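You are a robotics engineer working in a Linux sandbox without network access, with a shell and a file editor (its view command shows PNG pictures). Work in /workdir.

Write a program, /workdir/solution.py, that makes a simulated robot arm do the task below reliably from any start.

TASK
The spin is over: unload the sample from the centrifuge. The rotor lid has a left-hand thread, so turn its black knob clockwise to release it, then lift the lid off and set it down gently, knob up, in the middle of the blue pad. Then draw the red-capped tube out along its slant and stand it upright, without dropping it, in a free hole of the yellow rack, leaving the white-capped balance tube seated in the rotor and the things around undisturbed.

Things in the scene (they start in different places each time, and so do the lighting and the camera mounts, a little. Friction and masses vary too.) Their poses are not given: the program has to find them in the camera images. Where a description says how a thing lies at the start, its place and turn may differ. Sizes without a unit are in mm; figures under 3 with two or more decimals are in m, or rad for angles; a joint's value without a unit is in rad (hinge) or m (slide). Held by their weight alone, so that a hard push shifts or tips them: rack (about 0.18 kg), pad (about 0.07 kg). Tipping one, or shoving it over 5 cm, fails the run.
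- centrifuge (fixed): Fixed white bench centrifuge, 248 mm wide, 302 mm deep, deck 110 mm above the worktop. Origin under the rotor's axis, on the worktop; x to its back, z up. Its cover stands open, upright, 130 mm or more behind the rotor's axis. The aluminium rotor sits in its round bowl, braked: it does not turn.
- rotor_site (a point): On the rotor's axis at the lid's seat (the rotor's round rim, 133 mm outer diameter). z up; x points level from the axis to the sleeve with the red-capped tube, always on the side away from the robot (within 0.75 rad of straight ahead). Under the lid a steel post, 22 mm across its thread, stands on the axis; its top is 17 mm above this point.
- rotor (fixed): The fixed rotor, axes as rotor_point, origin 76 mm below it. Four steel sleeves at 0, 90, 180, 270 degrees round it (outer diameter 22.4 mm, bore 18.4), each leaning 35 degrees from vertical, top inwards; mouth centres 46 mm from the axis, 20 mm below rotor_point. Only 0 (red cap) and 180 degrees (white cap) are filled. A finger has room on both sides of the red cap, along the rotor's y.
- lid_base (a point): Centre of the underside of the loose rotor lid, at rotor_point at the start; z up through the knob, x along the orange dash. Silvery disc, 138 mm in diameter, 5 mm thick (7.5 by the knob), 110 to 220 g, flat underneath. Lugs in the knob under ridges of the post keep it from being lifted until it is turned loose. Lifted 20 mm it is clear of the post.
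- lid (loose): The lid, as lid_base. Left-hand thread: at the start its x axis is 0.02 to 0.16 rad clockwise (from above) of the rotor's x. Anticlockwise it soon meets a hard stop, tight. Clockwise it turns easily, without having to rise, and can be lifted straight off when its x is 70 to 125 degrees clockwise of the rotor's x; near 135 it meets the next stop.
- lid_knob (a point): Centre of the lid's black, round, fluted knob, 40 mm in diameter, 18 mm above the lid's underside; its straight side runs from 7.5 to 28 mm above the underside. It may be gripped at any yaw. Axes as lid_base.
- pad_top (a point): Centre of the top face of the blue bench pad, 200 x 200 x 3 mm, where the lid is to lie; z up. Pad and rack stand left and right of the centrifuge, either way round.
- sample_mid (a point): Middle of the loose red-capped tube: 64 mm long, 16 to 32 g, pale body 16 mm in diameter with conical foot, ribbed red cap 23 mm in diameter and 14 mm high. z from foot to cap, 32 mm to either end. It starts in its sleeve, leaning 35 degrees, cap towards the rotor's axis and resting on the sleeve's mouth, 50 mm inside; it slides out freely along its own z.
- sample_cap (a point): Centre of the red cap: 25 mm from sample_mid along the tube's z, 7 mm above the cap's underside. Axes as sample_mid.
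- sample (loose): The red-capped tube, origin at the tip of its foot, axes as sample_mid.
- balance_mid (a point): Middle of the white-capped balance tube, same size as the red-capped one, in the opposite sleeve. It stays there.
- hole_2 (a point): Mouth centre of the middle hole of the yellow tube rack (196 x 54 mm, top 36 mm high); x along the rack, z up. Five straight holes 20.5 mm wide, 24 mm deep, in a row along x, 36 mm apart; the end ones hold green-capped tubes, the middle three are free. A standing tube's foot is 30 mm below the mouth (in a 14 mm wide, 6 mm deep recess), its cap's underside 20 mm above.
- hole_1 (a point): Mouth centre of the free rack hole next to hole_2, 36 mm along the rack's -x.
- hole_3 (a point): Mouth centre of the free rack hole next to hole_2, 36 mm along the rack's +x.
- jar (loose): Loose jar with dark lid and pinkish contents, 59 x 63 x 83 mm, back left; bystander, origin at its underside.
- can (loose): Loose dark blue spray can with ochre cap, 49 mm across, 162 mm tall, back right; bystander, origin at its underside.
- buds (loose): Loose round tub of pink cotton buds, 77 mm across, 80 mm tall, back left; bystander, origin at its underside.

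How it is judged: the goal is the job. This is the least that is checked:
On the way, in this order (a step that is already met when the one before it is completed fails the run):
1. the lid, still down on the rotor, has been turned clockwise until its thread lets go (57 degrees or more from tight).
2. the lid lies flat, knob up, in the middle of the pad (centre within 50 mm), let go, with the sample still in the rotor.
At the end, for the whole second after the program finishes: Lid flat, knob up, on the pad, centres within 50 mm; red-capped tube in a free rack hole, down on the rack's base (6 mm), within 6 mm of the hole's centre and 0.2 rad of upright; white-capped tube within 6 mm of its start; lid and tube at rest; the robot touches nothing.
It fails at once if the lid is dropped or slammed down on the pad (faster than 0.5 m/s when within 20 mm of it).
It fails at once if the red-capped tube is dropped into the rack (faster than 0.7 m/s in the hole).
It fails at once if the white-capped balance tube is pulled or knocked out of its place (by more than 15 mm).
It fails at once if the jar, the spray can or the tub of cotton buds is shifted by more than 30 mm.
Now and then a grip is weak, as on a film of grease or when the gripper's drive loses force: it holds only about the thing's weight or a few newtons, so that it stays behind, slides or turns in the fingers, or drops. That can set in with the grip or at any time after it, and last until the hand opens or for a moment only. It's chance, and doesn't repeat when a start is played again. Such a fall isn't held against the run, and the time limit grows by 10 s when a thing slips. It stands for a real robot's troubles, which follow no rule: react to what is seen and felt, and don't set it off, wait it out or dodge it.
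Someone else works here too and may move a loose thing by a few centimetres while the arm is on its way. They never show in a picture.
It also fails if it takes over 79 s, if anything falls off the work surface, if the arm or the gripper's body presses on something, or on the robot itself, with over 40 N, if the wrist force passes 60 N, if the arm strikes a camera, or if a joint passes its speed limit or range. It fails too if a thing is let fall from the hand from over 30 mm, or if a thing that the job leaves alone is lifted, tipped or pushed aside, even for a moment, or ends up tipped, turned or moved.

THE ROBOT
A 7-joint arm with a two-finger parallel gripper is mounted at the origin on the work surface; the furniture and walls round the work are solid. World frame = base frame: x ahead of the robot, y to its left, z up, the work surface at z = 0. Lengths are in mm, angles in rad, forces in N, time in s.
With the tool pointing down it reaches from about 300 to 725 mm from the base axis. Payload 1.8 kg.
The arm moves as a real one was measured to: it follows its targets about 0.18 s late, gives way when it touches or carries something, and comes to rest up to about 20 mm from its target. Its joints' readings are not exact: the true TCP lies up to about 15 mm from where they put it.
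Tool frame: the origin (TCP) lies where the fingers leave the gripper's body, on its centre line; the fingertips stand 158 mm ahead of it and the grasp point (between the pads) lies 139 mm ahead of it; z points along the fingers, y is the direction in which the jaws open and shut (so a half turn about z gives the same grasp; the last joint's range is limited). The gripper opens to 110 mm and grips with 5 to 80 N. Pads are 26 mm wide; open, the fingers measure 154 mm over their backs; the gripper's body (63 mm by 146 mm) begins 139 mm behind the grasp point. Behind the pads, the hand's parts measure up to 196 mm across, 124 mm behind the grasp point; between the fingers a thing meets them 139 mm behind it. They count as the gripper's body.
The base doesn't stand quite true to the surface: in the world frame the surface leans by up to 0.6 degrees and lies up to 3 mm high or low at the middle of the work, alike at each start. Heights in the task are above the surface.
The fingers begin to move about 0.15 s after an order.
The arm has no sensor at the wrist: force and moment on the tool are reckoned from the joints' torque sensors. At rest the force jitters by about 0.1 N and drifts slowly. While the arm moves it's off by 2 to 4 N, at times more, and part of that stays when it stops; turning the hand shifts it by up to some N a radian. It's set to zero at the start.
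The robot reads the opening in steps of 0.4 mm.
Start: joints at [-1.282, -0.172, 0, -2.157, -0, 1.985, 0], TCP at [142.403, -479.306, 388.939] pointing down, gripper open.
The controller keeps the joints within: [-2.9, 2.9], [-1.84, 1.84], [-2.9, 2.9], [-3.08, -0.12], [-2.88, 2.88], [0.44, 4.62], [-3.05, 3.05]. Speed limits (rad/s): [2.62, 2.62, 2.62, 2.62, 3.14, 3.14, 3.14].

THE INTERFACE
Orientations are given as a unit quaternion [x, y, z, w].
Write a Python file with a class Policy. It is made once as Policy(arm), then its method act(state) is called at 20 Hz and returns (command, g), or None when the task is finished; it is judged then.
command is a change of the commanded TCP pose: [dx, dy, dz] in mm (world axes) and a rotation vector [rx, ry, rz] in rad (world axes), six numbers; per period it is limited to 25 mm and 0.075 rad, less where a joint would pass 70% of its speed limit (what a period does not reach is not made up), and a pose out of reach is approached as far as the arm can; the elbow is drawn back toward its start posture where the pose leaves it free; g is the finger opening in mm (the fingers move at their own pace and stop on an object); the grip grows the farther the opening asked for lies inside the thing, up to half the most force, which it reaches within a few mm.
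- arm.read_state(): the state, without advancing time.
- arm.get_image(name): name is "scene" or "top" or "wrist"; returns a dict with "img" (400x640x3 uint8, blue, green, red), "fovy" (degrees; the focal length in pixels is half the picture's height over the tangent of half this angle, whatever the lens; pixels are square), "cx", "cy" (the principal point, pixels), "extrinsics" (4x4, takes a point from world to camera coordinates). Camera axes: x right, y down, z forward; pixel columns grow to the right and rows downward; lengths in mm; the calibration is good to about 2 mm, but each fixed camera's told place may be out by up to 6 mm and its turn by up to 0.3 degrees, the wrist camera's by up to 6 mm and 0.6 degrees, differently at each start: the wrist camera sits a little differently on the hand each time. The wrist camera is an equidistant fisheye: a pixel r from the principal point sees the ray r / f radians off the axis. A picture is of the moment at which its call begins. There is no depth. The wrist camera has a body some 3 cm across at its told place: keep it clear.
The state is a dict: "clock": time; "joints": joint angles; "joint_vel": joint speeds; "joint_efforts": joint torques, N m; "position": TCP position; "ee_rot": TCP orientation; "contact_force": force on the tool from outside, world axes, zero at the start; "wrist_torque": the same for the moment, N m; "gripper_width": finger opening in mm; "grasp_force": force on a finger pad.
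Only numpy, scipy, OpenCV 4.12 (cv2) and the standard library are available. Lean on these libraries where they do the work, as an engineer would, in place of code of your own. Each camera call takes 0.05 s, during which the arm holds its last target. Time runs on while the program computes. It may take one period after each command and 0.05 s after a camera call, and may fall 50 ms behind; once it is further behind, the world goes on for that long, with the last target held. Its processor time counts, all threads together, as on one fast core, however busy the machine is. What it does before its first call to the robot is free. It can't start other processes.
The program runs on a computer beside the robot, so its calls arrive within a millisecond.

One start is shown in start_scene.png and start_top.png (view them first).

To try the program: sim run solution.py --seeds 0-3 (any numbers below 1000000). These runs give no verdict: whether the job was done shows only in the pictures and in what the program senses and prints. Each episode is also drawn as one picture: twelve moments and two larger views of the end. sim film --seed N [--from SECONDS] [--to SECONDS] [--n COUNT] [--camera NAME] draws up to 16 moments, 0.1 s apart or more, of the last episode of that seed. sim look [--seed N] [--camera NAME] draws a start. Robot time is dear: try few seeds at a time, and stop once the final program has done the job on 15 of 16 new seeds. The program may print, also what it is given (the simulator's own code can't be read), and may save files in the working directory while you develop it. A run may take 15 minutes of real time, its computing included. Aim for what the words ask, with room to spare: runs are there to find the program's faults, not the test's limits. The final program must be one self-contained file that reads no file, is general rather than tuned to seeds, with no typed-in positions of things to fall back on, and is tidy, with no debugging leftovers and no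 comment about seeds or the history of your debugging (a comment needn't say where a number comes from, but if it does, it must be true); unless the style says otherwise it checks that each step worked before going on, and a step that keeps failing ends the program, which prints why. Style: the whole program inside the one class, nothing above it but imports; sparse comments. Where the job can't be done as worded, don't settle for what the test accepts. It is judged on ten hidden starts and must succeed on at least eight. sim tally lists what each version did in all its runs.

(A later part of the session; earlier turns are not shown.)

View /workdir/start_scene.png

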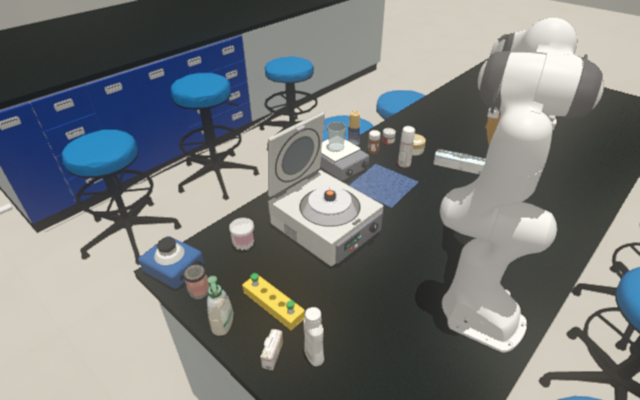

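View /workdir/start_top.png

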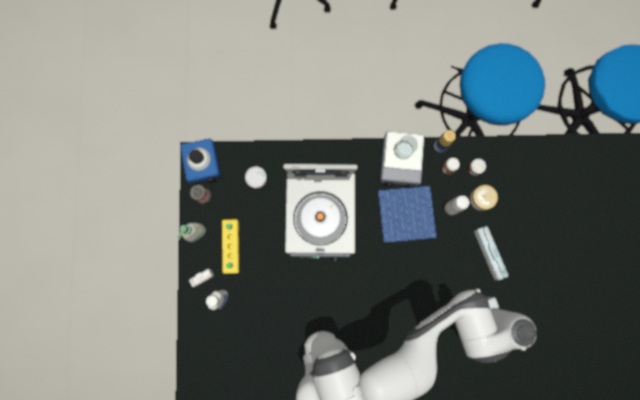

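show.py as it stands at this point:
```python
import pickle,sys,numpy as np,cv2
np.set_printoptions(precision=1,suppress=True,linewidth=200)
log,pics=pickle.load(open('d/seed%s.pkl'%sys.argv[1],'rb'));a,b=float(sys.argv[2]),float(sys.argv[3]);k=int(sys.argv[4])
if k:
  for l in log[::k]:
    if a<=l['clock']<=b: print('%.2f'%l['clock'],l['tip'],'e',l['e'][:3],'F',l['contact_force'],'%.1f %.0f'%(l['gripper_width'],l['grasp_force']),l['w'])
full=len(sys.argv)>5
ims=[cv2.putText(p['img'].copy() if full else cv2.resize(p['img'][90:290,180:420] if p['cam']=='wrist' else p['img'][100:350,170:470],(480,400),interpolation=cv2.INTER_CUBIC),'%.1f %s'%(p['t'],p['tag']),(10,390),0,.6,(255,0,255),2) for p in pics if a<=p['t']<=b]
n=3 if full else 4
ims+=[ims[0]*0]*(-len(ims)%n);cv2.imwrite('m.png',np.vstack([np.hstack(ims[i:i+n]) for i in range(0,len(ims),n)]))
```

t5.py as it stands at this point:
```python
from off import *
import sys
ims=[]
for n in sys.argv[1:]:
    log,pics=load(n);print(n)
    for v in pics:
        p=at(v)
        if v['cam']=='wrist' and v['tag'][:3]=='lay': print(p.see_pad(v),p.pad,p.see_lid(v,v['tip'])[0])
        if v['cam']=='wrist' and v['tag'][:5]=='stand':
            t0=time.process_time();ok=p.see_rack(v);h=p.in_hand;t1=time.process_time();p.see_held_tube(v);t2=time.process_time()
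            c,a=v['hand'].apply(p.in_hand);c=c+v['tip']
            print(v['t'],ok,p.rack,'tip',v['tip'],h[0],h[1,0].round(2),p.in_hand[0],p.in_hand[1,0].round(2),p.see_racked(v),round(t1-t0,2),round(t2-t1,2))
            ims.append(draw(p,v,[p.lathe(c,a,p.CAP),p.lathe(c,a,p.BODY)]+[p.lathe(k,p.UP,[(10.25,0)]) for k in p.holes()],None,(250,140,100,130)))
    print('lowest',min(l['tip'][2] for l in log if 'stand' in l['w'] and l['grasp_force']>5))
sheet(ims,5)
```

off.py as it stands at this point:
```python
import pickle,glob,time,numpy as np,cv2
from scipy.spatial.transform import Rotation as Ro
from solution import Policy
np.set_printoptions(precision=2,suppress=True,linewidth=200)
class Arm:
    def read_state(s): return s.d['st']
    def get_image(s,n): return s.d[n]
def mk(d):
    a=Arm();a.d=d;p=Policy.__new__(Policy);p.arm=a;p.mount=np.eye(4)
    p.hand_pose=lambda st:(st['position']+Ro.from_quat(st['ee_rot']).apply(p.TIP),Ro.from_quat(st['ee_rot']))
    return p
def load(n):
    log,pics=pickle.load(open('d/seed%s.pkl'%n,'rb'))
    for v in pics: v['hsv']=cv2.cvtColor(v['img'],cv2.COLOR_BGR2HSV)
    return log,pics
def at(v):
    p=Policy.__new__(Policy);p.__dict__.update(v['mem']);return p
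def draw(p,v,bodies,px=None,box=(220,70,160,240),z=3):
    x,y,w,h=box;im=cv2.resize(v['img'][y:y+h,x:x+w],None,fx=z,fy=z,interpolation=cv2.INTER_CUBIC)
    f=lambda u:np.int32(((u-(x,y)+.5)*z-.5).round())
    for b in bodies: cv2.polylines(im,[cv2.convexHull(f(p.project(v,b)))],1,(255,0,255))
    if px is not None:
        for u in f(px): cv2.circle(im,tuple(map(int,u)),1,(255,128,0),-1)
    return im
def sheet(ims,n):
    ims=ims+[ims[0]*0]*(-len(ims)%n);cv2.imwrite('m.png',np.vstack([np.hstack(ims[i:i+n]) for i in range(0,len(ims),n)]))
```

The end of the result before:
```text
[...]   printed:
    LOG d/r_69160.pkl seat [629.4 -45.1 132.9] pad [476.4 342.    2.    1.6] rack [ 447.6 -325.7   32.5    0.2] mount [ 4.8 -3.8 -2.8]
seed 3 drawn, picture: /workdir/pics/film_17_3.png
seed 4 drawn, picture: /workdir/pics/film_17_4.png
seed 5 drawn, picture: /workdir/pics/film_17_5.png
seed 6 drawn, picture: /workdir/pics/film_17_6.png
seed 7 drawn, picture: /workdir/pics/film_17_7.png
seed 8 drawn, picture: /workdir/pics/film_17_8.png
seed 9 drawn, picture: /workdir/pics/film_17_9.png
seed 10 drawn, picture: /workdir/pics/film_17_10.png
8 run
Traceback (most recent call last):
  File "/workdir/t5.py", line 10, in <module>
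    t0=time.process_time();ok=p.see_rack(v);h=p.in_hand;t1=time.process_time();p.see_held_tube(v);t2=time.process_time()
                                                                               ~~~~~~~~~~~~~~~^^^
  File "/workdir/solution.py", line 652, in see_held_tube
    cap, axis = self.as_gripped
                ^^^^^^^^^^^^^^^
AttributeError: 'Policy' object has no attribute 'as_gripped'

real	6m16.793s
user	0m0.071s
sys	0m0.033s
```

```bash
cd /workdir; sed -i "s/p.__dict__.update(v\['mem'\]);return p/p.__dict__.update(v['mem']);p.as_gripped=p.in_hand;return p/" off.py; python3 show.py 6 28 38 5; python3 show.py 9 29 37 4; python3 t5.py 9 3 5 10
```

View /workdir/m.png

View /workdir/pics/film_17_6.png

```text
28.10 [532.6  51.6 230.1] e [ 0.6  0.7 -0.1] F [-5.  -2.4 -1. ] 14.0 40 stand_tube:228/travel:329/move:319
28.35 [532.4  74.7 230.9] e [ 7.3  5.2 -0.9] F [-4.7 -2.3 -1.5] 14.0 40 stand_tube:228/travel:329/move:319
28.60 [539.  126.6 236.8] e [14.2 11.1 -6.8] F [-6.7 -3.2 -0.6] 14.0 40 stand_tube:228/travel:329/move:319
28.85 [554.4 183.9 236.8] e [13.1 14.8 -6.8] F [-5.8 -2.   0.3] 14.0 40 stand_tube:228/travel:329/move:319
29.10 [570.6 224.4 228.8] e [4.9 8.9 1.2] F [-5.7 -2.2 -0.3] 14.0 40 stand_tube:228/travel:329/move:319
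29.35 [579.7 239.6 226. ] e [-3.  -1.3  3.8] F [-6.7  0.1  0.5] 14.0 40 stand_tube:228/travel:331/move:319
29.60 [578.9 238.  216.3] e [-2.2  0.2 -5.6] F [-4.3 -0.2  0.9] 14.0 40 stand_tube:228/travel:331/move:319
29.85 [578.8 239.1 180.6] e [-2.1 -0.9 -4.2] F [-6.7 -1.1  0.6] 14.0 40 stand_tube:228/travel:331/move:319
30.10 [577.8 238.4 168.9] e [-1.1 -0.1  0. ] F [-6.7  0.4  1.6] 14.0 40 stand_tube:228/travel:332/settle:352/pause:361
30.40 [578.4 238.6 169.4] e [-1.7 -0.4 -0.4] F [-7.1 -1.5  1. ] 14.0 40 stand_tube:233/lower:337/move:319
30.65 [584.3 233.9 169.1] e [ 2.  -1.2 -0.2] F [-6.9 -1.   0.1] 14.0 40 stand_tube:233/lower:338/move:319
30.90 [589.2 230.  164.5] e [-1.3  1.8  1.2] F [-6.7 -0.7  2. ] 14.0 40 stand_tube:233/lower:338/move:319
31.15 [588.3 233.2 141.4] e [-0.4 -1.4 -4.6] F [-6.2 -1.5  0.8] 14.0 40 stand_tube:233/lower:338/move:319
31.40 [589.7 231.  115.1] e [-1.8  0.8 -2.1] F [-6.8 -1.9  2.1] 14.0 40 stand_tube:233/lower:339/settle:352/pause:361
31.65 [589.6 233.3 114.8] e [-1.7 -1.5 -2.9] F [-7.7 -0.1  3.4] 14.0 40 stand_tube:233/lower:339/settle:356
31.90 [590.1 232.8 114.5] e [-2.2 -1.  -2.6] F [-9.9 -0.4  3.8] 14.0 40 stand_tube:233/lower:339/settle:356
32.15 [590.1 233.2 114.6] e [-2.2 -1.4 -2.7] F [-10.   -0.1   4.9] 14.0 40 stand_tube:233/lower:339/settle:356
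32.40 [590.  233.4 114.6] e [-2.1 -1.6 -2.7] F [-10.3   0.4   6.7] 14.0 40 stand_tube:233/lower:339/settle:356
32.65 [590.1 233.3 114.5] e [-2.2 -1.5 -2.6] F [-10.5   0.8   7.7] 14.0 40 stand_tube:233/lower:338/move:319
32.95 [593.7 234.  113.4] e [-5.7 -2.2 -3.4] F [-5.8 -0.   8.6] 14.0 40 stand_tube:233/lower:338/move:319
33.20 [594.4 233.9 111.7] e [ -5.3  -2.2 -12.7] F [-5.7  1.3 10.2] 14.0 40 stand_tube:233/lower:339/settle:352/pause:361
33.45 [593.3 233.5 111.1] e [ -4.3  -1.8 -12.2] F [-3.9  1.2 14.3] 14.0 40 stand_tube:233/lower:339/settle:356
33.70 [593.6 233.6 111. ] e [ -4.5  -1.8 -12. ] F [-6.4  0.9 17. ] 14.0 40 stand_tube:233/lower:339/settle:356
33.95 [593.5 233.6 110.9] e [ -4.5  -1.8 -12. ] F [-5.7  1.4 18.2] 14.0 40 stand_tube:233/lower:339/settle:356
34.20 [593.5 233.5 110.9] e [ -4.5  -1.8 -11.9] F [-4.6  2.  19. ] 14.0 40 stand_tube:233/lower:339/settle:356
34.50 [593.4 233.4 110.8] e [ -4.4  -1.6 -11.8] F [-2.8  2.7 19.8] 14.0 40 stand_tube:242/lower:338/move:319
34.75 [593.4 233.3 110.7] e [ -5.1  -1.  -14. ] F [-3.1  2.9 21.1] 14.0 40 stand_tube:242/lower:339/settle:352/pause:361
35.00 [593.4 233.2 110.7] e [ -5.1  -1.  -14. ] F [-3.4  3.3 20.8] 14.0 40 stand_tube:242/lower:339/settle:356
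35.25 [593.2 233.1 110.6] e [ -4.9  -0.9 -13.9] F [-2.3  4.  21.4] 14.0 40 stand_tube:242/lower:339/settle:356
35.50 [593.2 233.  110.6] e [ -4.8  -0.7 -13.9] F [-2.7  4.4 21.4] 14.0 40 stand_tube:242/lower:339/settle:356
35.75 [593.2 232.9 110.6] e [ -4.8  -0.7 -13.9] F [-2.6  4.4 21.1] 14.0 40 stand_tube:242/lower:339/settle:356
36.00 [593.2 232.9 110.6] e [ -4.9  -0.6 -13.9] F [-2.6  4.7 20.9] 14.0 40 stand_tube:244/move:319
36.25 [593.2 232.8 110.6] e [ -4.9  -0.6 -14.5] F [-2.5  4.9 20.8] 14.0 40 stand_tube:244/move:319
36.50 [593.2 232.9 110.5] e [ -4.8  -0.6 -18.2] F [-4.5  4.5 22.6] 14.0 40 stand_tube:244/move:319
36.75 [594.  233.1 110.2] e [ -5.6  -0.9 -25.4] F [-5.8  4.4 27.2] 14.0 40 stand_tube:248/move:319
37.00 [594.  233.1 110.4] e [ -5.6  -0.9 -30.5] F [-3.3  4.3 21.9] 14.0 40 stand_tube:248/move:319
37.25 [587.7 231.7 112.2] e [ 3.1  0.9 -8.7] F [-5.4  2.4  8.1] 14.0 40 stand_tube:248/move:319
37.50 [581.2 225.  115.5] e [12.4  8.  16.5] F [-6.9 -2.8  0.5] 14.0 40 stand_tube:233/lower:338/move:319
37.75 [580.4 226.5 116.4] e [13.1  6.6 17.4] F [-7.  -2.1  1.6] 14.0 40 stand_tube:233/lower:338/move:319
38.00 [584.  229.4 115. ] e [4.8 2.9 2.3] F [-6.5 -2.3  6.4] 14.0 40 stand_tube:233/lower:339/settle:352/pause:361
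29.00 [ 473.4 -247.8  231.5] e [  2.  -10.6  -1.5] F [-1.5  2.2 -3. ] 17.0 40 stand_tube:228/travel:329/move:319
29.20 [ 468.3 -280.5  229.1] e [ 0.1 -5.3  0.9] F [-2.   3.2 -2.1] 17.0 40 stand_tube:228/travel:329/move:319
29.40 [ 467.6 -293.2  228.2] e [-1.   0.3  1.8] F [-0.9  2.6 -2.5] 17.0 40 stand_tube:228/travel:331/move:319
29.60 [ 467.1 -292.7  227.3] e [-0.5 -0.3 -0.8] F [-1.1  1.2  0.4] 17.0 40 stand_tube:228/travel:331/move:319
29.80 [ 467.8 -294.1  209.3] e [-1.2  1.2 -5.4] F [-2.1  3.5 -1.6] 17.0 40 stand_tube:228/travel:331/move:319
30.00 [ 465.8 -294.9  181.2] e [ 0.7  1.9 -3.6] F [-0.2  2.9 -3.3] 17.0 40 stand_tube:228/travel:331/move:319
30.20 [ 466.8 -292.9  169.7] e [-0.2 -0.1  0.6] F [-1.6  3.6 -1.1] 17.0 40 stand_tube:228/travel:332/settle:352/pause:361
30.45 [ 467.3 -294.2  171.3] e [-0.7  1.3 -1. ] F [-2.2  3.7 -1.3] 17.0 40 stand_tube:233/lower:337/move:319
30.65 [ 465.5 -294.7  171. ] e [ 0.1  0.7 -0.7] F [-1.4  4.9 -1.1] 17.0 40 stand_tube:233/lower:337/move:319
30.85 [ 456.  -305.8  170.4] e [-2.1 -1.4 -0.1] F [-0.1  4.3 -1.7] 17.0 40 stand_tube:233/lower:337/move:319
31.05 [ 443.8 -319.5  170.8] e [-1.6 -0.9 -0.6] F [-2.   3.9 -2.1] 17.0 40 stand_tube:233/lower:338/move:319
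31.25 [ 439.5 -323.1  168.6] e [1.8 1.7 0.5] F [-2.7  3.3 -1.6] 17.0 40 stand_tube:233/lower:338/move:319
31.45 [ 442.1 -320.   153.4] e [-0.8 -1.3 -2.7] F [-3.5  3.7  1.3] 17.0 40 stand_tube:233/lower:338/move:319
31.65 [ 439.2 -323.   126.1] e [ 2.1  1.7 -4.4] F [-2.5  3.8 -2.5] 17.0 40 stand_tube:233/lower:338/move:319
31.85 [ 439.5 -321.   107.4] e [ 1.7 -0.3  1.4] F [-2.3  2.2 -3.6] 17.0 40 stand_tube:233/lower:339/settle:352/pause:361
32.05 [ 441.1 -320.9  108.1] e [ 0.2 -0.4  0.6] F [-0.8  3.3 -3.2] 17.0 40 stand_tube:233/lower:337/move:319
32.30 [ 439.9 -321.8  109.6] e [ 1.6  0.5 -0.8] F [-2.1  2.9 -4.1] 17.0 40 stand_tube:233/lower:337/move:319
32.50 [ 449.2 -318.2  113.7] e [ 3.4 -3.  -0.1] F [-0.9  3.4 -1.2] 17.0 40 stand_tube:233/lower:338/move:319
32.70 [ 454.6 -319.4  115.4] e [ 2.3 -1.7  0.1] F [-3.6  3.2 -1.2] 17.0 40 stand_tube:233/lower:339/settle:352/pause:361
32.90 [ 459.4 -321.4  114.2] e [-2.5  0.3  1.3] F [-1.4  1.7 -2.1] 17.0 40 stand_tube:233/lower:339/settle:356
33.15 [ 458.  -321.5  115.9] e [-1.1  0.4 -0.4] F [-1.1  0.9 -1.4] 17.0 40 stand_tube:242/lower:338/move:319
33.35 [ 455.6 -320.4  118.1] e [ 3.  -0.9 -1.6] F [-2.4  3.2 -3.7] 17.0 40 stand_tube:242/lower:339/settle:352/pause:361
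33.55 [ 461.  -321.1  117.1] e [ 1.3 -0.6  1.6] F [-1.4  2.3 -2. ] 17.0 40 stand_tube:242/lower:339/settle:352/pause:361
33.75 [ 464.9 -322.7  118.3] e [-2.5  1.   0.4] F [-2.1  3.2 -1.1] 17.0 40 stand_tube:244/move:319
33.95 [ 463.3 -322.5  118.4] e [-1.   0.8  0.2] F [-2.9  2.8 -1.9] 17.0 40 stand_tube:244/move:319
34.15 [ 463.2 -322.4  118.3] e [-0.8  0.7 -0.7] F [-2.7  2.3 -1.9] 17.0 40 stand_tube:244/move:319
34.35 [ 462.  -321.6  115.5] e [ 0.4 -0.1 -1.2] F [-1.4  2.1 -2.1] 17.0 40 stand_tube:244/move:319
34.55 [ 462.3 -321.6  109. ] e [ 0.1 -0.1 -0.4] F [-0.7  3.7 -3.4] 17.0 40 stand_tube:244/move:319
34.75 [ 462.2 -321.8  101.2] e [ 0.1  0.1 -0.4] F [-0.8  3.2 -2. ] 17.0 40 stand_tube:244/move:319
34.95 [ 462.2 -321.5   92.5] e [ 0.1 -0.2 -0.4] F [ 0.6  2.9 -2.5] 17.0 40 stand_tube:244/move:319
35.15 [ 463.2 -321.6   86.5] e [-0.9 -0.1 -3.1] F [-2.   2.5  4.5] 17.0 40 stand_tube:251/move:319
35.35 [ 463.6 -321.4   86.6] e [-1.2 -0.2 -5.3] F [-2.5  2.3  3.5] 17.0 40 stand_tube:251/move:319
35.55 [ 463.5 -321.4   87. ] e [-1.1 -0.3  0.4] F [-2.7  2.2 -1.2] 17.0 40 stand_tube:252/let_go:378/pause:361
35.75 [ 463.1 -321.9   87.4] e [-0.8  0.2  0.1] F [-2.1  2.3 -2.6] 43.1 0 stand_tube:252/let_go:378/pause:361
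35.95 [ 463.  -322.    87.3] e [-0.6  0.4  0.2] F [-2.8  2.8 -2.7] 43.8 0 stand_tube:252/let_go:380/move:319
36.15 [ 463.2 -321.5   88.1] e [-0.6 -0.2  0.4] F [-1.9  3.5 -3.4] 43.8 0 stand_tube:252/let_go:380/move:319
36.35 [ 466.5 -321.2   99.5] e [-0.1 -0.6  5. ] F [-3.5  3.6 -1.7] 43.8 0 stand_tube:252/let_go:380/move:319
36.55 [ 472.  -322.3  123.7] e [0.3 0.4 6.1] F [-1.3  2.9 -1.4] 43.8 0 stand_tube:252/let_go:380/move:319
36.75 [ 475.6 -322.5  139.9] e [-0.6  0.6  1. ] F [-3.   3.5 -2.5] 43.8 0 stand_tube:252/let_go:381/pause:361
37.00 [ 474.4 -321.7  139.8] e [ 0.6 -0.2  1.2] F [-1.7  3.4 -2.3] 43.8 0 draw_tube:195/travel:329/move:319
9
True [403.47 279.09   1.81   1.58] [403.76 286.19 173.6 ]
True [401.02 280.98   1.9    1.58] [402.91 277.95  67.94]
True [401.28 280.74   0.69   1.58] [405.02 280.79  32.17]
30.35 True [ 474.21 -313.97   30.42    0.19] tip [ 467.08 -293.58  170.56] [-2.72 -0.77 -2.45] -0.1 [-2.89 -0.01 -2.06] -0.09 False 0.07 0.05
32.05 True [ 474.44 -311.9    30.51    0.19] tip [ 441.09 -320.94  108.06] [-2.72 -0.77 -2.45] -0.1 [-13.94  -2.44  22.81] -0.18 False 0.08 0.07
33.05 True [ 473.85 -312.58   30.24    0.19] tip [ 457.26 -321.24  115.18] [-13.94  -2.44  22.81] -0.18 [-17.9   -2.47  31.94] -0.21 False 0.06 0.04
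36.9 True [ 473.32 -314.19   31.78    0.19] tip [ 475.47 -322.38  140.94] [-17.52  -2.38  31.03] -0.22 [-17.52  -2.38  31.03] 0.27 False 0.06 0.02
lowest 86.47949730170595
3
True [439.29 375.9    2.67   1.63] [438.78 351.52 172.86]
True [437.59 377.18   2.77   1.63] [438.53 375.8   68.84]
True [437.73 377.08   2.79   1.63] [438.25 375.61  35.81]
31.15 True [ 511.67 -404.97   31.48    3.06] tip [ 481.57 -393.41  167.72] [-2.38  0.09 -4.56] -0.11 [-4.75 -0.01 -1.62] -0.08 False 0.07 0.04
32.7 True [ 512.64 -403.48   32.4     3.06] tip [ 478.27 -403.74  108.11] [-2.38  0.09 -4.56] -0.11 [-4.16  0.01 -3.29] -0.04 False 0.07 0.06
33.55 True [ 513.   -402.83   32.18    3.06] tip [ 480.01 -399.73   93.01] [-4.16  0.01 -3.29] -0.04 [-4.05 -0.01 -3.19] -0.05 False 0.08 0.04
37.45 True [ 512.57 -403.44   32.95    3.06] tip [ 485.82 -401.35  108.49] [-4.61 -0.01 -1.85] -0.06 [-5.04  5.87 35.93] 0.03 True 0.07 0.07
lowest 51.110691646203264
5
True [467.36 284.11   2.3    1.63] [457.26 288.54 172.2 ]
True [465.59 285.85   1.61   1.64] [466.55 283.33  68.44]
True [465.85 285.71   0.79   1.64] [469.28 285.24  33.22]
30.2 True [ 456.79 -351.68   30.02    3.08] tip [ 423.53 -333.84  169.32] [-4.51  0.44 -3.39] -0.1 [-4.62 -0.01 -3.32] -0.05 False 0.07 0.05
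31.75 True [ 457.35 -350.01   30.68    3.09] tip [ 425.61 -348.4   106.66] [-4.51  0.44 -3.39] -0.1 [-5.4   0.   -1.13] -0.06 False 0.07 0.05
32.45 True [ 457.72 -349.38   30.53    3.09] tip [ 426.7  -348.23   93.02] [-5.4   0.   -1.13] -0.06 [-5.32  0.01 -1.17] -0.06 False 0.08 0.05
36.3 True [ 457.58 -349.7    31.76    3.08] tip [ 432.79 -348.    111.05] [-5.25  0.01 -1.42] -0.06 [-12.11  -2.18  42.5 ] -0.1 True 0.06 0.06
lowest 54.597632375492935
10
True [478.6  340.94   3.14   1.58] [466.39 350.25 172.33]
True [476.21 342.04   2.86   1.59] [478.16 341.02  69.46]
True [476.44 341.99   2.04   1.59] [479.74 341.21  35.15]
31.95 True [ 447.16 -327.3    33.12    0.18] tip [ 414.91 -313.04  168.63] [-4.43 -0.72 -3.61] -0.1 [-4.85 -0.01 -3.45] -0.07 False 0.06 0.05
33.5 True [ 447.34 -325.91   32.46    0.18] tip [ 416.07 -333.79  109.34] [-4.43 -0.72 -3.61] -0.1 [-4.92 -0.01 -3.59] -0.07 False 0.07 0.05
34.25 True [ 447.76 -325.19   32.22    0.18] tip [ 415.51 -332.82   92.26] [-4.92 -0.01 -3.59] -0.07 [-4.9  -0.02 -3.56] -0.07 False 0.06 0.05
38.1 True [ 447.55 -325.71   32.49    0.18] tip [ 423.13 -332.62  110.41] [-4.92 -0.01 -3.57] -0.07 [-10.85  -2.37  41.74] -0.1 True 0.06 0.04
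lowest 54.24986547128498
```

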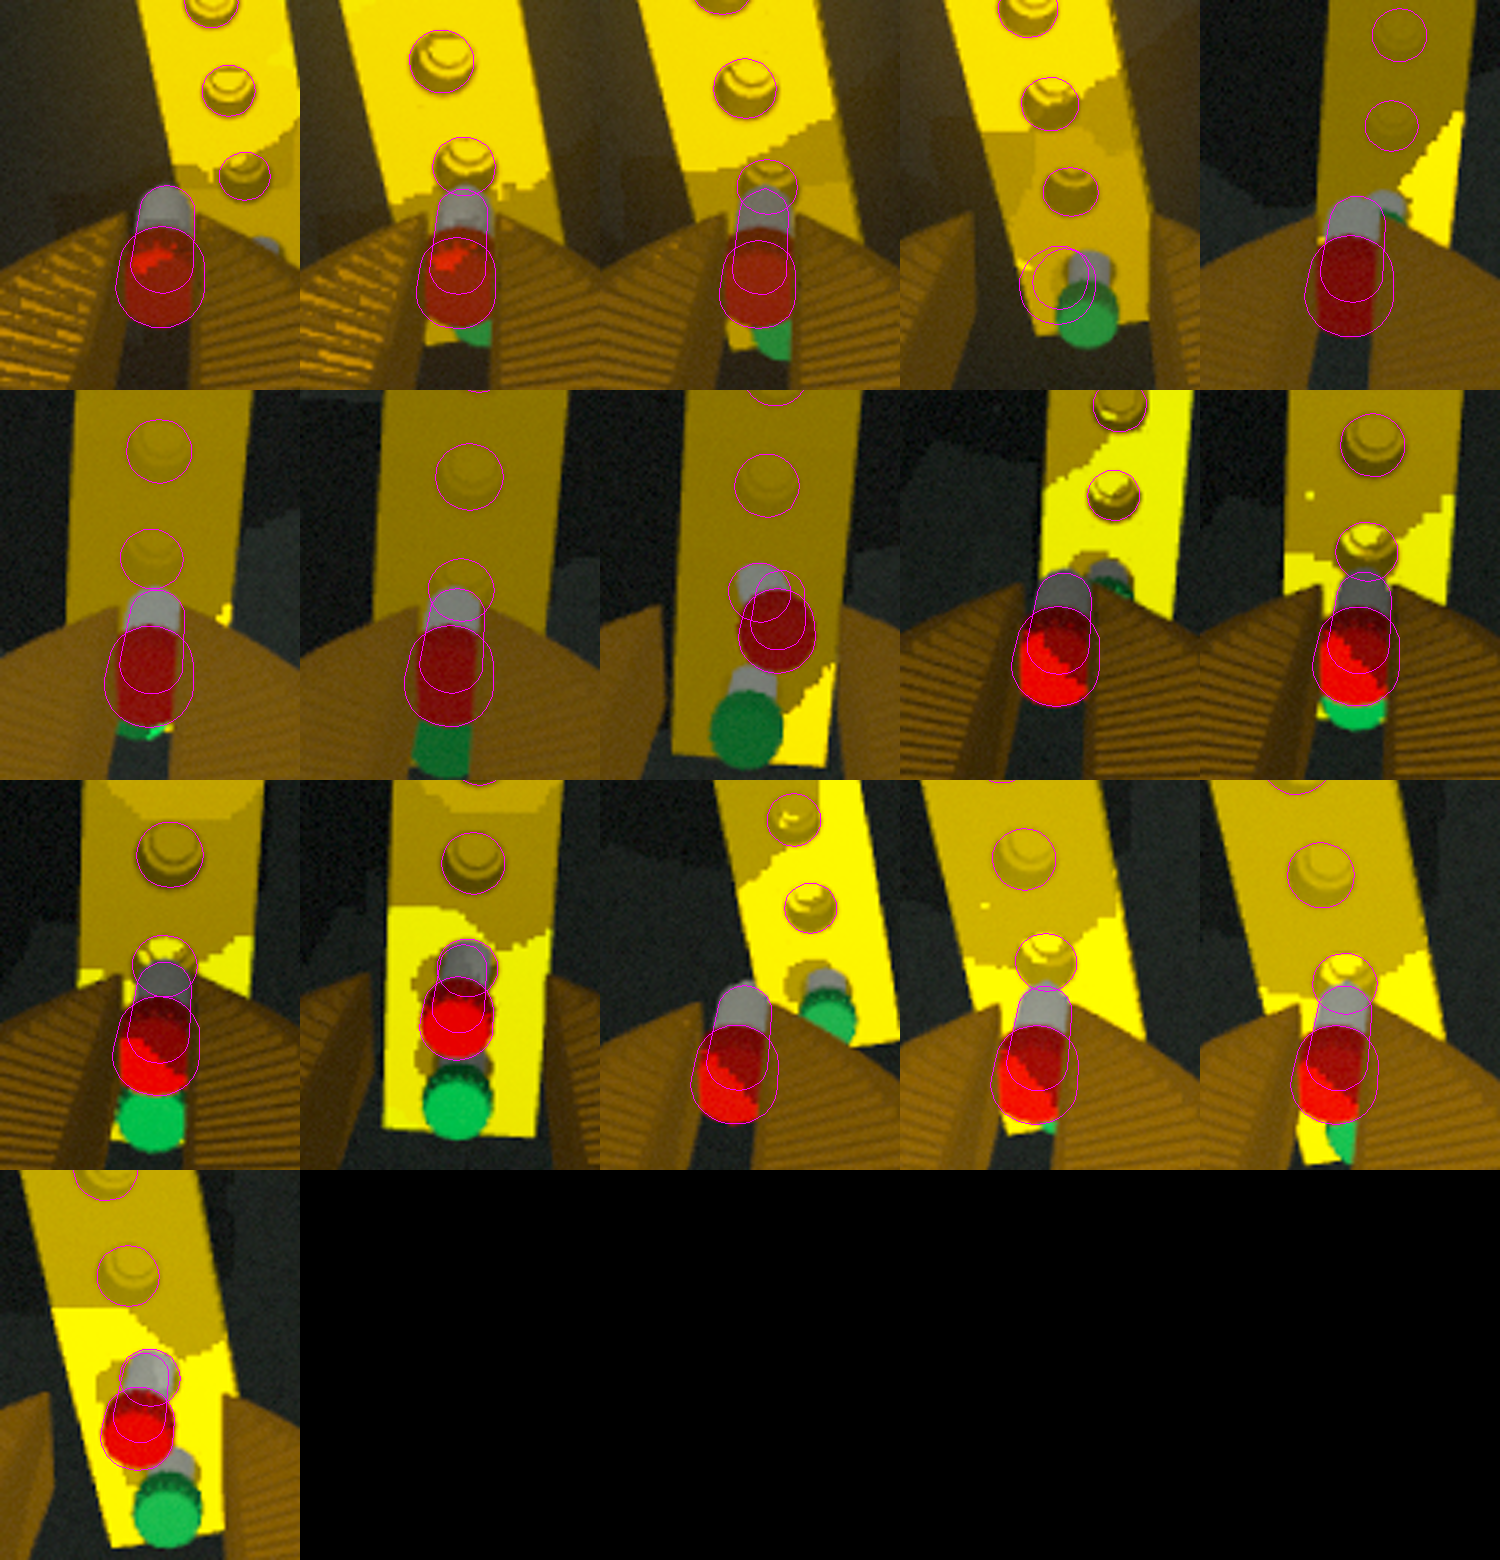

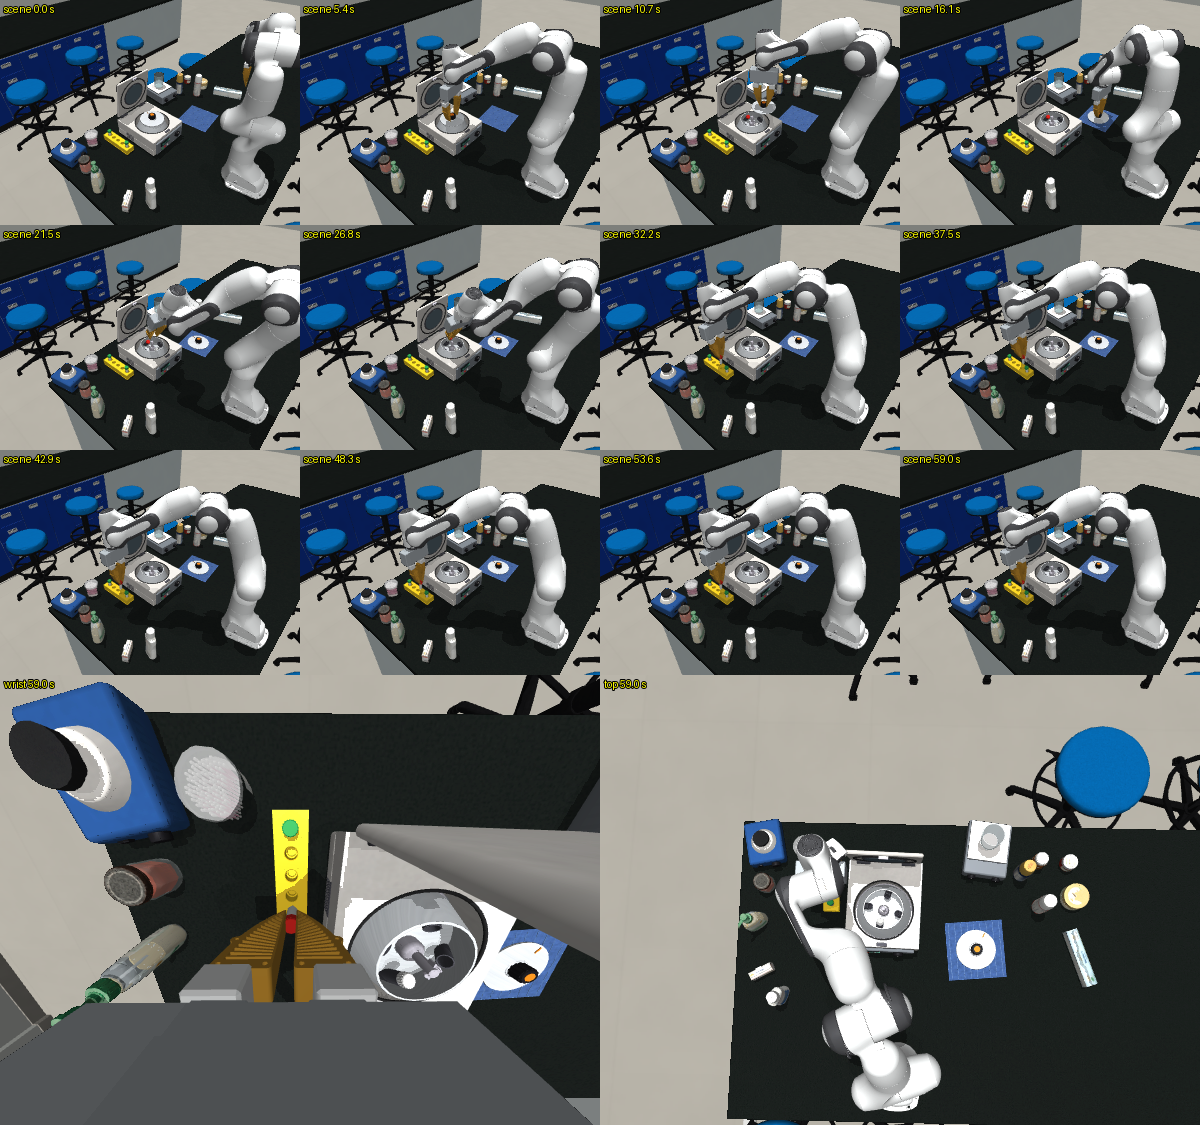

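```bash
cd /workdir; python3 show.py 6 23.3 27.5 2; cat > t6.py <<'E'
from off import *
import sys
ims=[]
for n in sys.argv[1:]:
    log,pics=load(n)
    v=[v for v in pics if v['tag'][:4]=='draw'][1];p=at(v);y=p.see_rotor(v);c,a=p.sleeve(y)
    b=min(p.blobs(v,p.RED,c[2],100),key=lambda b:np.linalg.norm(b['place']-c))
    ims.append(draw(p,v,[p.lathe(c,a,p.CAP)],None,(250,150,100,130)))
    v2=[v for v in pics if v['mem']['in_hand'] is not None and v['cam']=='wrist'][0];p=at(v2);c2,a2=v2['hand'].apply(p.in_hand);c2=c2+v2['tip']
    ims.append(draw(p,v2,[p.lathe(c2,a2,p.CAP),p.lathe(c2,a2,p.BODY)],None,(250,150,100,130)))
    L=[l for l in log if 'draw' in l['w'] and l['grasp_force']>20];F=np.array([l['contact_force'] for l in L])
    print(n,round(y,2),v['hand'].inv().apply(b['place']-c),p.in_hand[0],'w %.1f %.1f'%(L[2]['gripper_width'],L[-1]['gripper_width']),np.ptp(F,axis=0),'mount',v['hand'].inv().apply(v['origin']-v['tip']))
sheet(ims,6)
E
python3 t6.py 0 1 2 3 4 5 6 7 8 9 10
```

View /workdir/m.png

```text
23.35 [549.5  46.  136.4] e [-1.1  0.   1.2] F [-5.2 -2.5 -0.5] 43.8 0 draw_tube:193/reach:347/move:319
23.45 [551.9  45.6 135.1] e [-1.5 -0.  -0.8] F [-4.3 -1.4 -0.2] 43.8 0 draw_tube:193/reach:347/move:319
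23.55 [553.4  45.  131.3] e [ 0.1 -0.2 -1.9] F [-5.4 -0.7 -1.7] 43.8 0 draw_tube:193/reach:347/move:319
23.65 [555.5  43.7 126.5] e [ 1.2  0.3 -2.2] F [-3.6 -1.6 -0.1] 43.8 0 draw_tube:193/reach:347/move:319
23.75 [558.   42.8 121.7] e [ 1.4  0.7 -1.5] F [-4.3 -1.5 -1.8] 43.8 0 draw_tube:193/reach:347/move:319
23.85 [560.1  42.9 117.8] e [0.6 0.3 0.2] F [-3.5 -0.4 -2.2] 43.8 0 draw_tube:193/reach:349/settle:352/pause:361
23.95 [561.1  43.4 115.8] e [-0.1 -0.4  1.8] F [-3.3 -2.2 -3.6] 43.8 0 draw_tube:193/reach:349/settle:352/pause:361
24.05 [561.1  43.8 116.3] e [-0.1 -0.7  1.2] F [-3.3 -2.1 -2.2] 43.8 0 draw_tube:193/reach:349/settle:352/pause:361
24.15 [561.6  44.2 117.8] e [-0.6 -1.1 -0.3] F [-3.7 -2.4 -2. ] 43.8 0 draw_tube:193/reach:349/settle:356
24.25 [561.7  44.  118.1] e [-0.7 -0.9 -0.6] F [-4.  -2.7 -2.1] 43.8 0 draw_tube:193/reach:349/settle:356
24.35 [561.3  43.8 117.1] e [-0.3 -0.7  0.4] F [-2.9 -2.1 -2.3] 43.8 0 draw_tube:199/grip:373/pause:361
24.45 [560.9  43.6 116.3] e [ 0.  -0.6  1.2] F [-3.5 -3.4 -1.6] 43.8 0 draw_tube:199/grip:373/pause:361
24.55 [561.1  43.6 116.6] e [-0.1 -0.5  0.9] F [-3.5 -3.1 -1.8] 34.8 0 draw_tube:199/grip:373/pause:361
24.65 [561.2  43.7 117.1] e [-0.2 -0.6  0.5] F [-3.1 -3.3 -2. ] 14.4 40 draw_tube:199/grip:373/pause:361
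24.75 [561.3  43.7 117.3] e [-0.3 -0.7  0.2] F [-3.9 -2.8 -1.8] 14.0 40 draw_tube:199/grip:373/pause:361
24.85 [561.3  43.8 117.4] e [-0.3 -0.7  0.1] F [-4.  -3.1 -1.4] 14.0 40 draw_tube:199/grip:373/pause:361
24.95 [561.2  43.7 117.4] e [-0.3 -0.7  0.2] F [-3.9 -2.9 -1.2] 14.0 40 draw_tube:205/move:319
25.05 [561.2  43.7 117.3] e [-0.2 -0.7  0.3] F [-3.9 -2.7 -0.9] 14.0 40 draw_tube:205/move:319
25.15 [561.2  43.7 117.5] e [-0.2 -0.7  0.1] F [-4.  -2.6 -0.9] 14.0 40 draw_tube:205/move:319
25.25 [560.9  43.9 117.8] e [-0.3 -0.7  0.3] F [-4.3 -2.5 -0.5] 14.0 40 draw_tube:205/move:319
25.35 [560.6  44.  119. ] e [-1.1 -0.5  0.8] F [-3.7 -1.9 -0.8] 14.0 40 draw_tube:205/move:319
25.45 [559.8  44.1 121. ] e [-2.4 -0.2  1.7] F [-3.5 -0.6 -1.7] 14.0 40 draw_tube:205/move:319
25.55 [558.1  44.7 123.5] e [-3.2 -0.1  3. ] F [-2.6 -0.3 -2.6] 14.0 40 draw_tube:205/move:319
25.65 [555.8  45.2 127.1] e [-3.9  0.1  3.8] F [-3.  -0.7 -3.3] 14.0 40 draw_tube:205/move:319
25.75 [553.3  45.8 131.2] e [-4.2  0.2  3.9] F [-4.3 -2.2 -1.9] 14.0 40 draw_tube:205/move:319
25.85 [550.8  46.3 135.2] e [-4.1  0.3  3.4] F [-3.1 -1.8 -1.9] 14.0 40 draw_tube:205/move:319
25.95 [548.8  46.7 138.6] e [-3.7  0.4  2.3] F [-5.2 -2.  -1.9] 14.0 40 draw_tube:205/move:319
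26.05 [547.3  47.1 140.7] e [-2.9  0.2  1.2] F [-4.9 -1.5 -2.7] 14.0 40 draw_tube:207/move:319
26.15 [546.2  47.3 141.8] e [-1.9 -0.   0.3] F [-4.8 -1.2 -3.1] 14.0 40 draw_tube:207/move:319
26.25 [545.6  47.3 142.9] e [-1.4  0.  -0.5] F [-3.9 -1.  -2.6] 14.0 40 draw_tube:207/move:319
26.35 [545.1  47.1 144.1] e [-1.6  0.3 -0.3] F [-3.8 -1.4 -2.1] 14.0 40 draw_tube:207/move:319
26.45 [544.1  47.4 145.9] e [-2.   0.4  1. ] F [-3.4 -1.3 -2.8] 14.0 40 draw_tube:207/move:319
26.55 [542.6  48.  149.2] e [-2.4  0.3  2.1] F [-4.6 -1.9 -2.1] 14.0 40 draw_tube:207/move:319
26.65 [540.9  48.7 154.3] e [-3.   0.1  2. ] F [-4.2 -0.4 -1.9] 14.0 40 draw_tube:207/move:319
26.75 [538.9  49.2 160. ] e [-3.1  0.2  1.1] F [-2.6 -0.6 -1.7] 14.0 40 draw_tube:207/move:319
26.85 [536.6  49.5 165. ] e [-2.6  0.3 -0.1] F [-5.3  0.1 -0.7] 14.0 40 draw_tube:207/move:319
26.95 [534.6  49.5 168.5] e [-1.6  0.5 -1.3] F [-4.7 -1.  -1.5] 14.0 40 stand_tube:228/travel:329/move:319
27.10 [533.3  49.7 168.8] e [-0.6  0.5 -0.9] F [-4.4 -1.9 -1.2] 14.0 40 stand_tube:228/travel:329/move:319
27.20 [532.8  49.1 167.7] e [-0.1  1.1  0.4] F [-3.5 -2.  -2.1] 14.0 40 stand_tube:228/travel:329/move:319
27.30 [532.9  48.9 170.2] e [-0.2  1.3  0.7] F [-3.1 -1.7 -1.1] 14.0 40 stand_tube:228/travel:329/move:319
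27.40 [533.4  49.1 177.2] e [-0.7  1.   1.9] F [-3.6 -1.1 -1.3] 14.0 40 stand_tube:228/travel:329/move:319
27.50 [533.7  49.  187.7] e [-1.   1.2  4.1] F [-2.4 -0.2 -3.6] 14.0 40 stand_tube:228/travel:329/move:319
0 0.15 [-0.36 -0.   -0.2 ] [-4.18  0.28 -7.1 ] w 17.8 17.4 [7.8  3.46 7.7 ] mount [  80.75   10.74 -218.74]
1 -0.0 [-0.61 -0.   -0.34] [-4.37 -0.03 -4.53] w 17.8 17.4 [3.25 4.05 3.86] mount [  79.85   16.98 -219.57]
2 -0.65 [-0.31  0.   -0.17] [-3.46  0.19 -7.4 ] w 18.1 17.4 [ 9.01  5.37 10.39] mount [  82.54   11.99 -221.02]
3 -0.41 [-0.47 -0.   -0.26] [-2.38  0.09 -4.56] w 17.4 15.5 [3.13 3.02 5.77] mount [  77.35   12.42 -217.84]
4 -0.45 [-0.04  0.   -0.02] [-4.21 -0.22 -3.4 ] w 13.6 13.6 [3.67 2.91 4.24] mount [  76.14   12.66 -224.74]
5 0.35 [-0.12  0.   -0.07] [-4.51  0.44 -3.39] w 17.4 17.4 [2.81 3.55 2.76] mount [  73.63   11.29 -222.17]
6 -0.25 [-0.39 -0.   -0.22] [-3.36  0.68 -3.69] w 14.0 14.0 [2.84 3.55 3.05] mount [  77.68   11.33 -216.03]
7 0.32 [-0.4  -0.   -0.22] [-3.32  0.09 -4.32] w 17.4 17.4 [3.07 2.25 4.2 ] mount [  77.78   14.81 -219.08]
8 -0.09 [-0.56  0.01 -0.31] [-3.83 -0.13 -3.71] w 17.4 17.4 [4.97 2.4  2.32] mount [  79.06   15.37 -218.84]
9 0.57 [-0.36 -0.01 -0.2 ] [-2.72 -0.77 -2.45] w 17.0 17.0 [3.04 2.89 5.18] mount [  77.64   10.51 -218.76]
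10 0.33 [-0.36  0.   -0.2 ] [-4.43 -0.72 -3.61] w 17.4 17.4 [3.2  2.9  2.85] mount [  80.53   16.61 -223.47]
```

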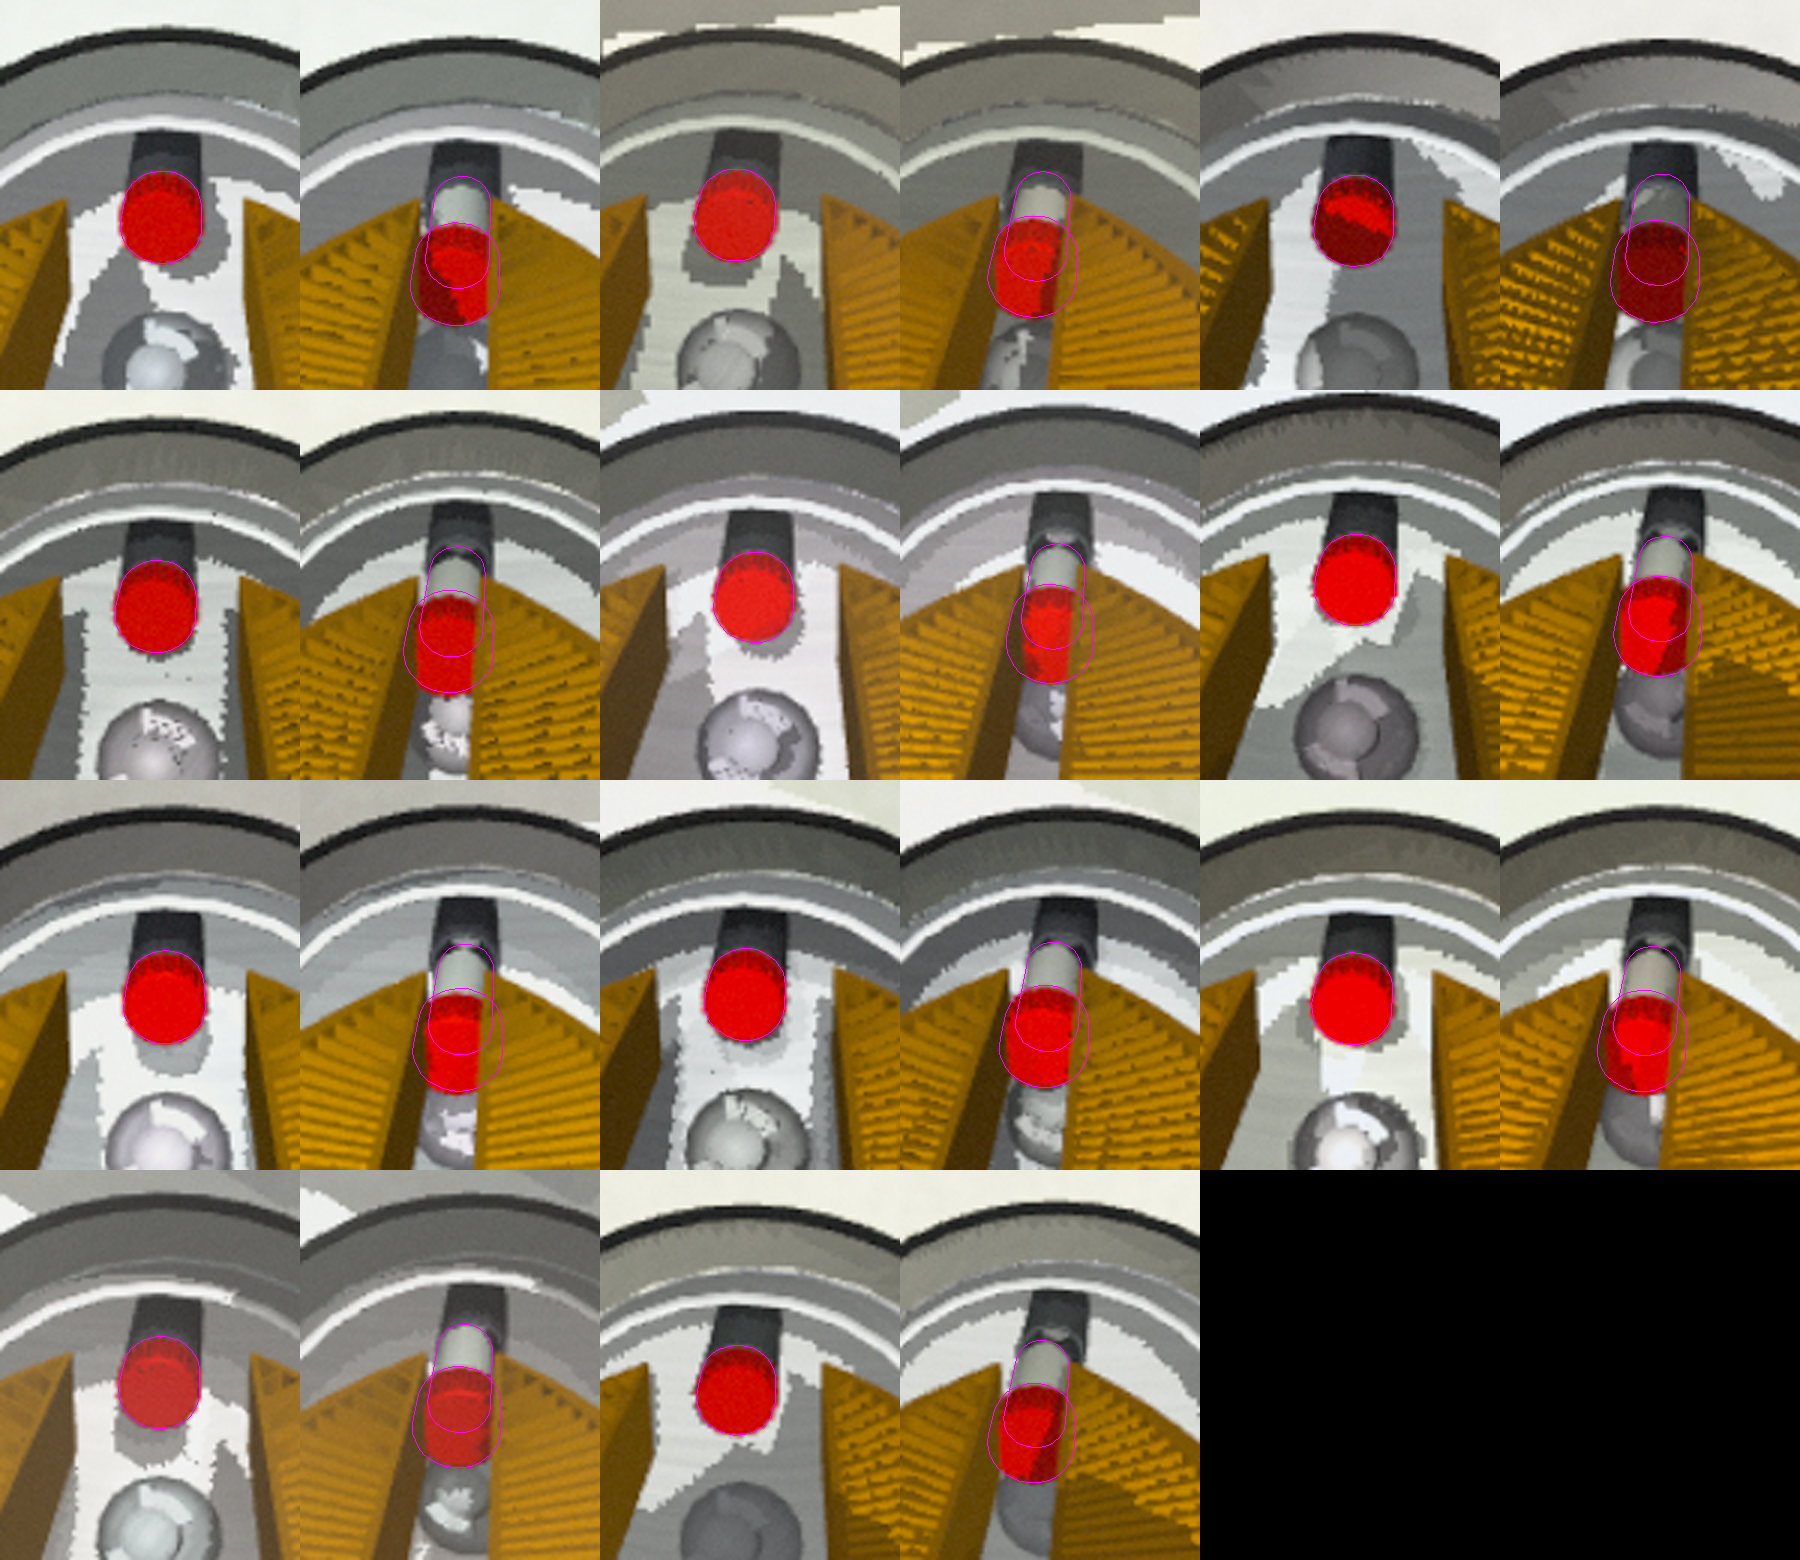

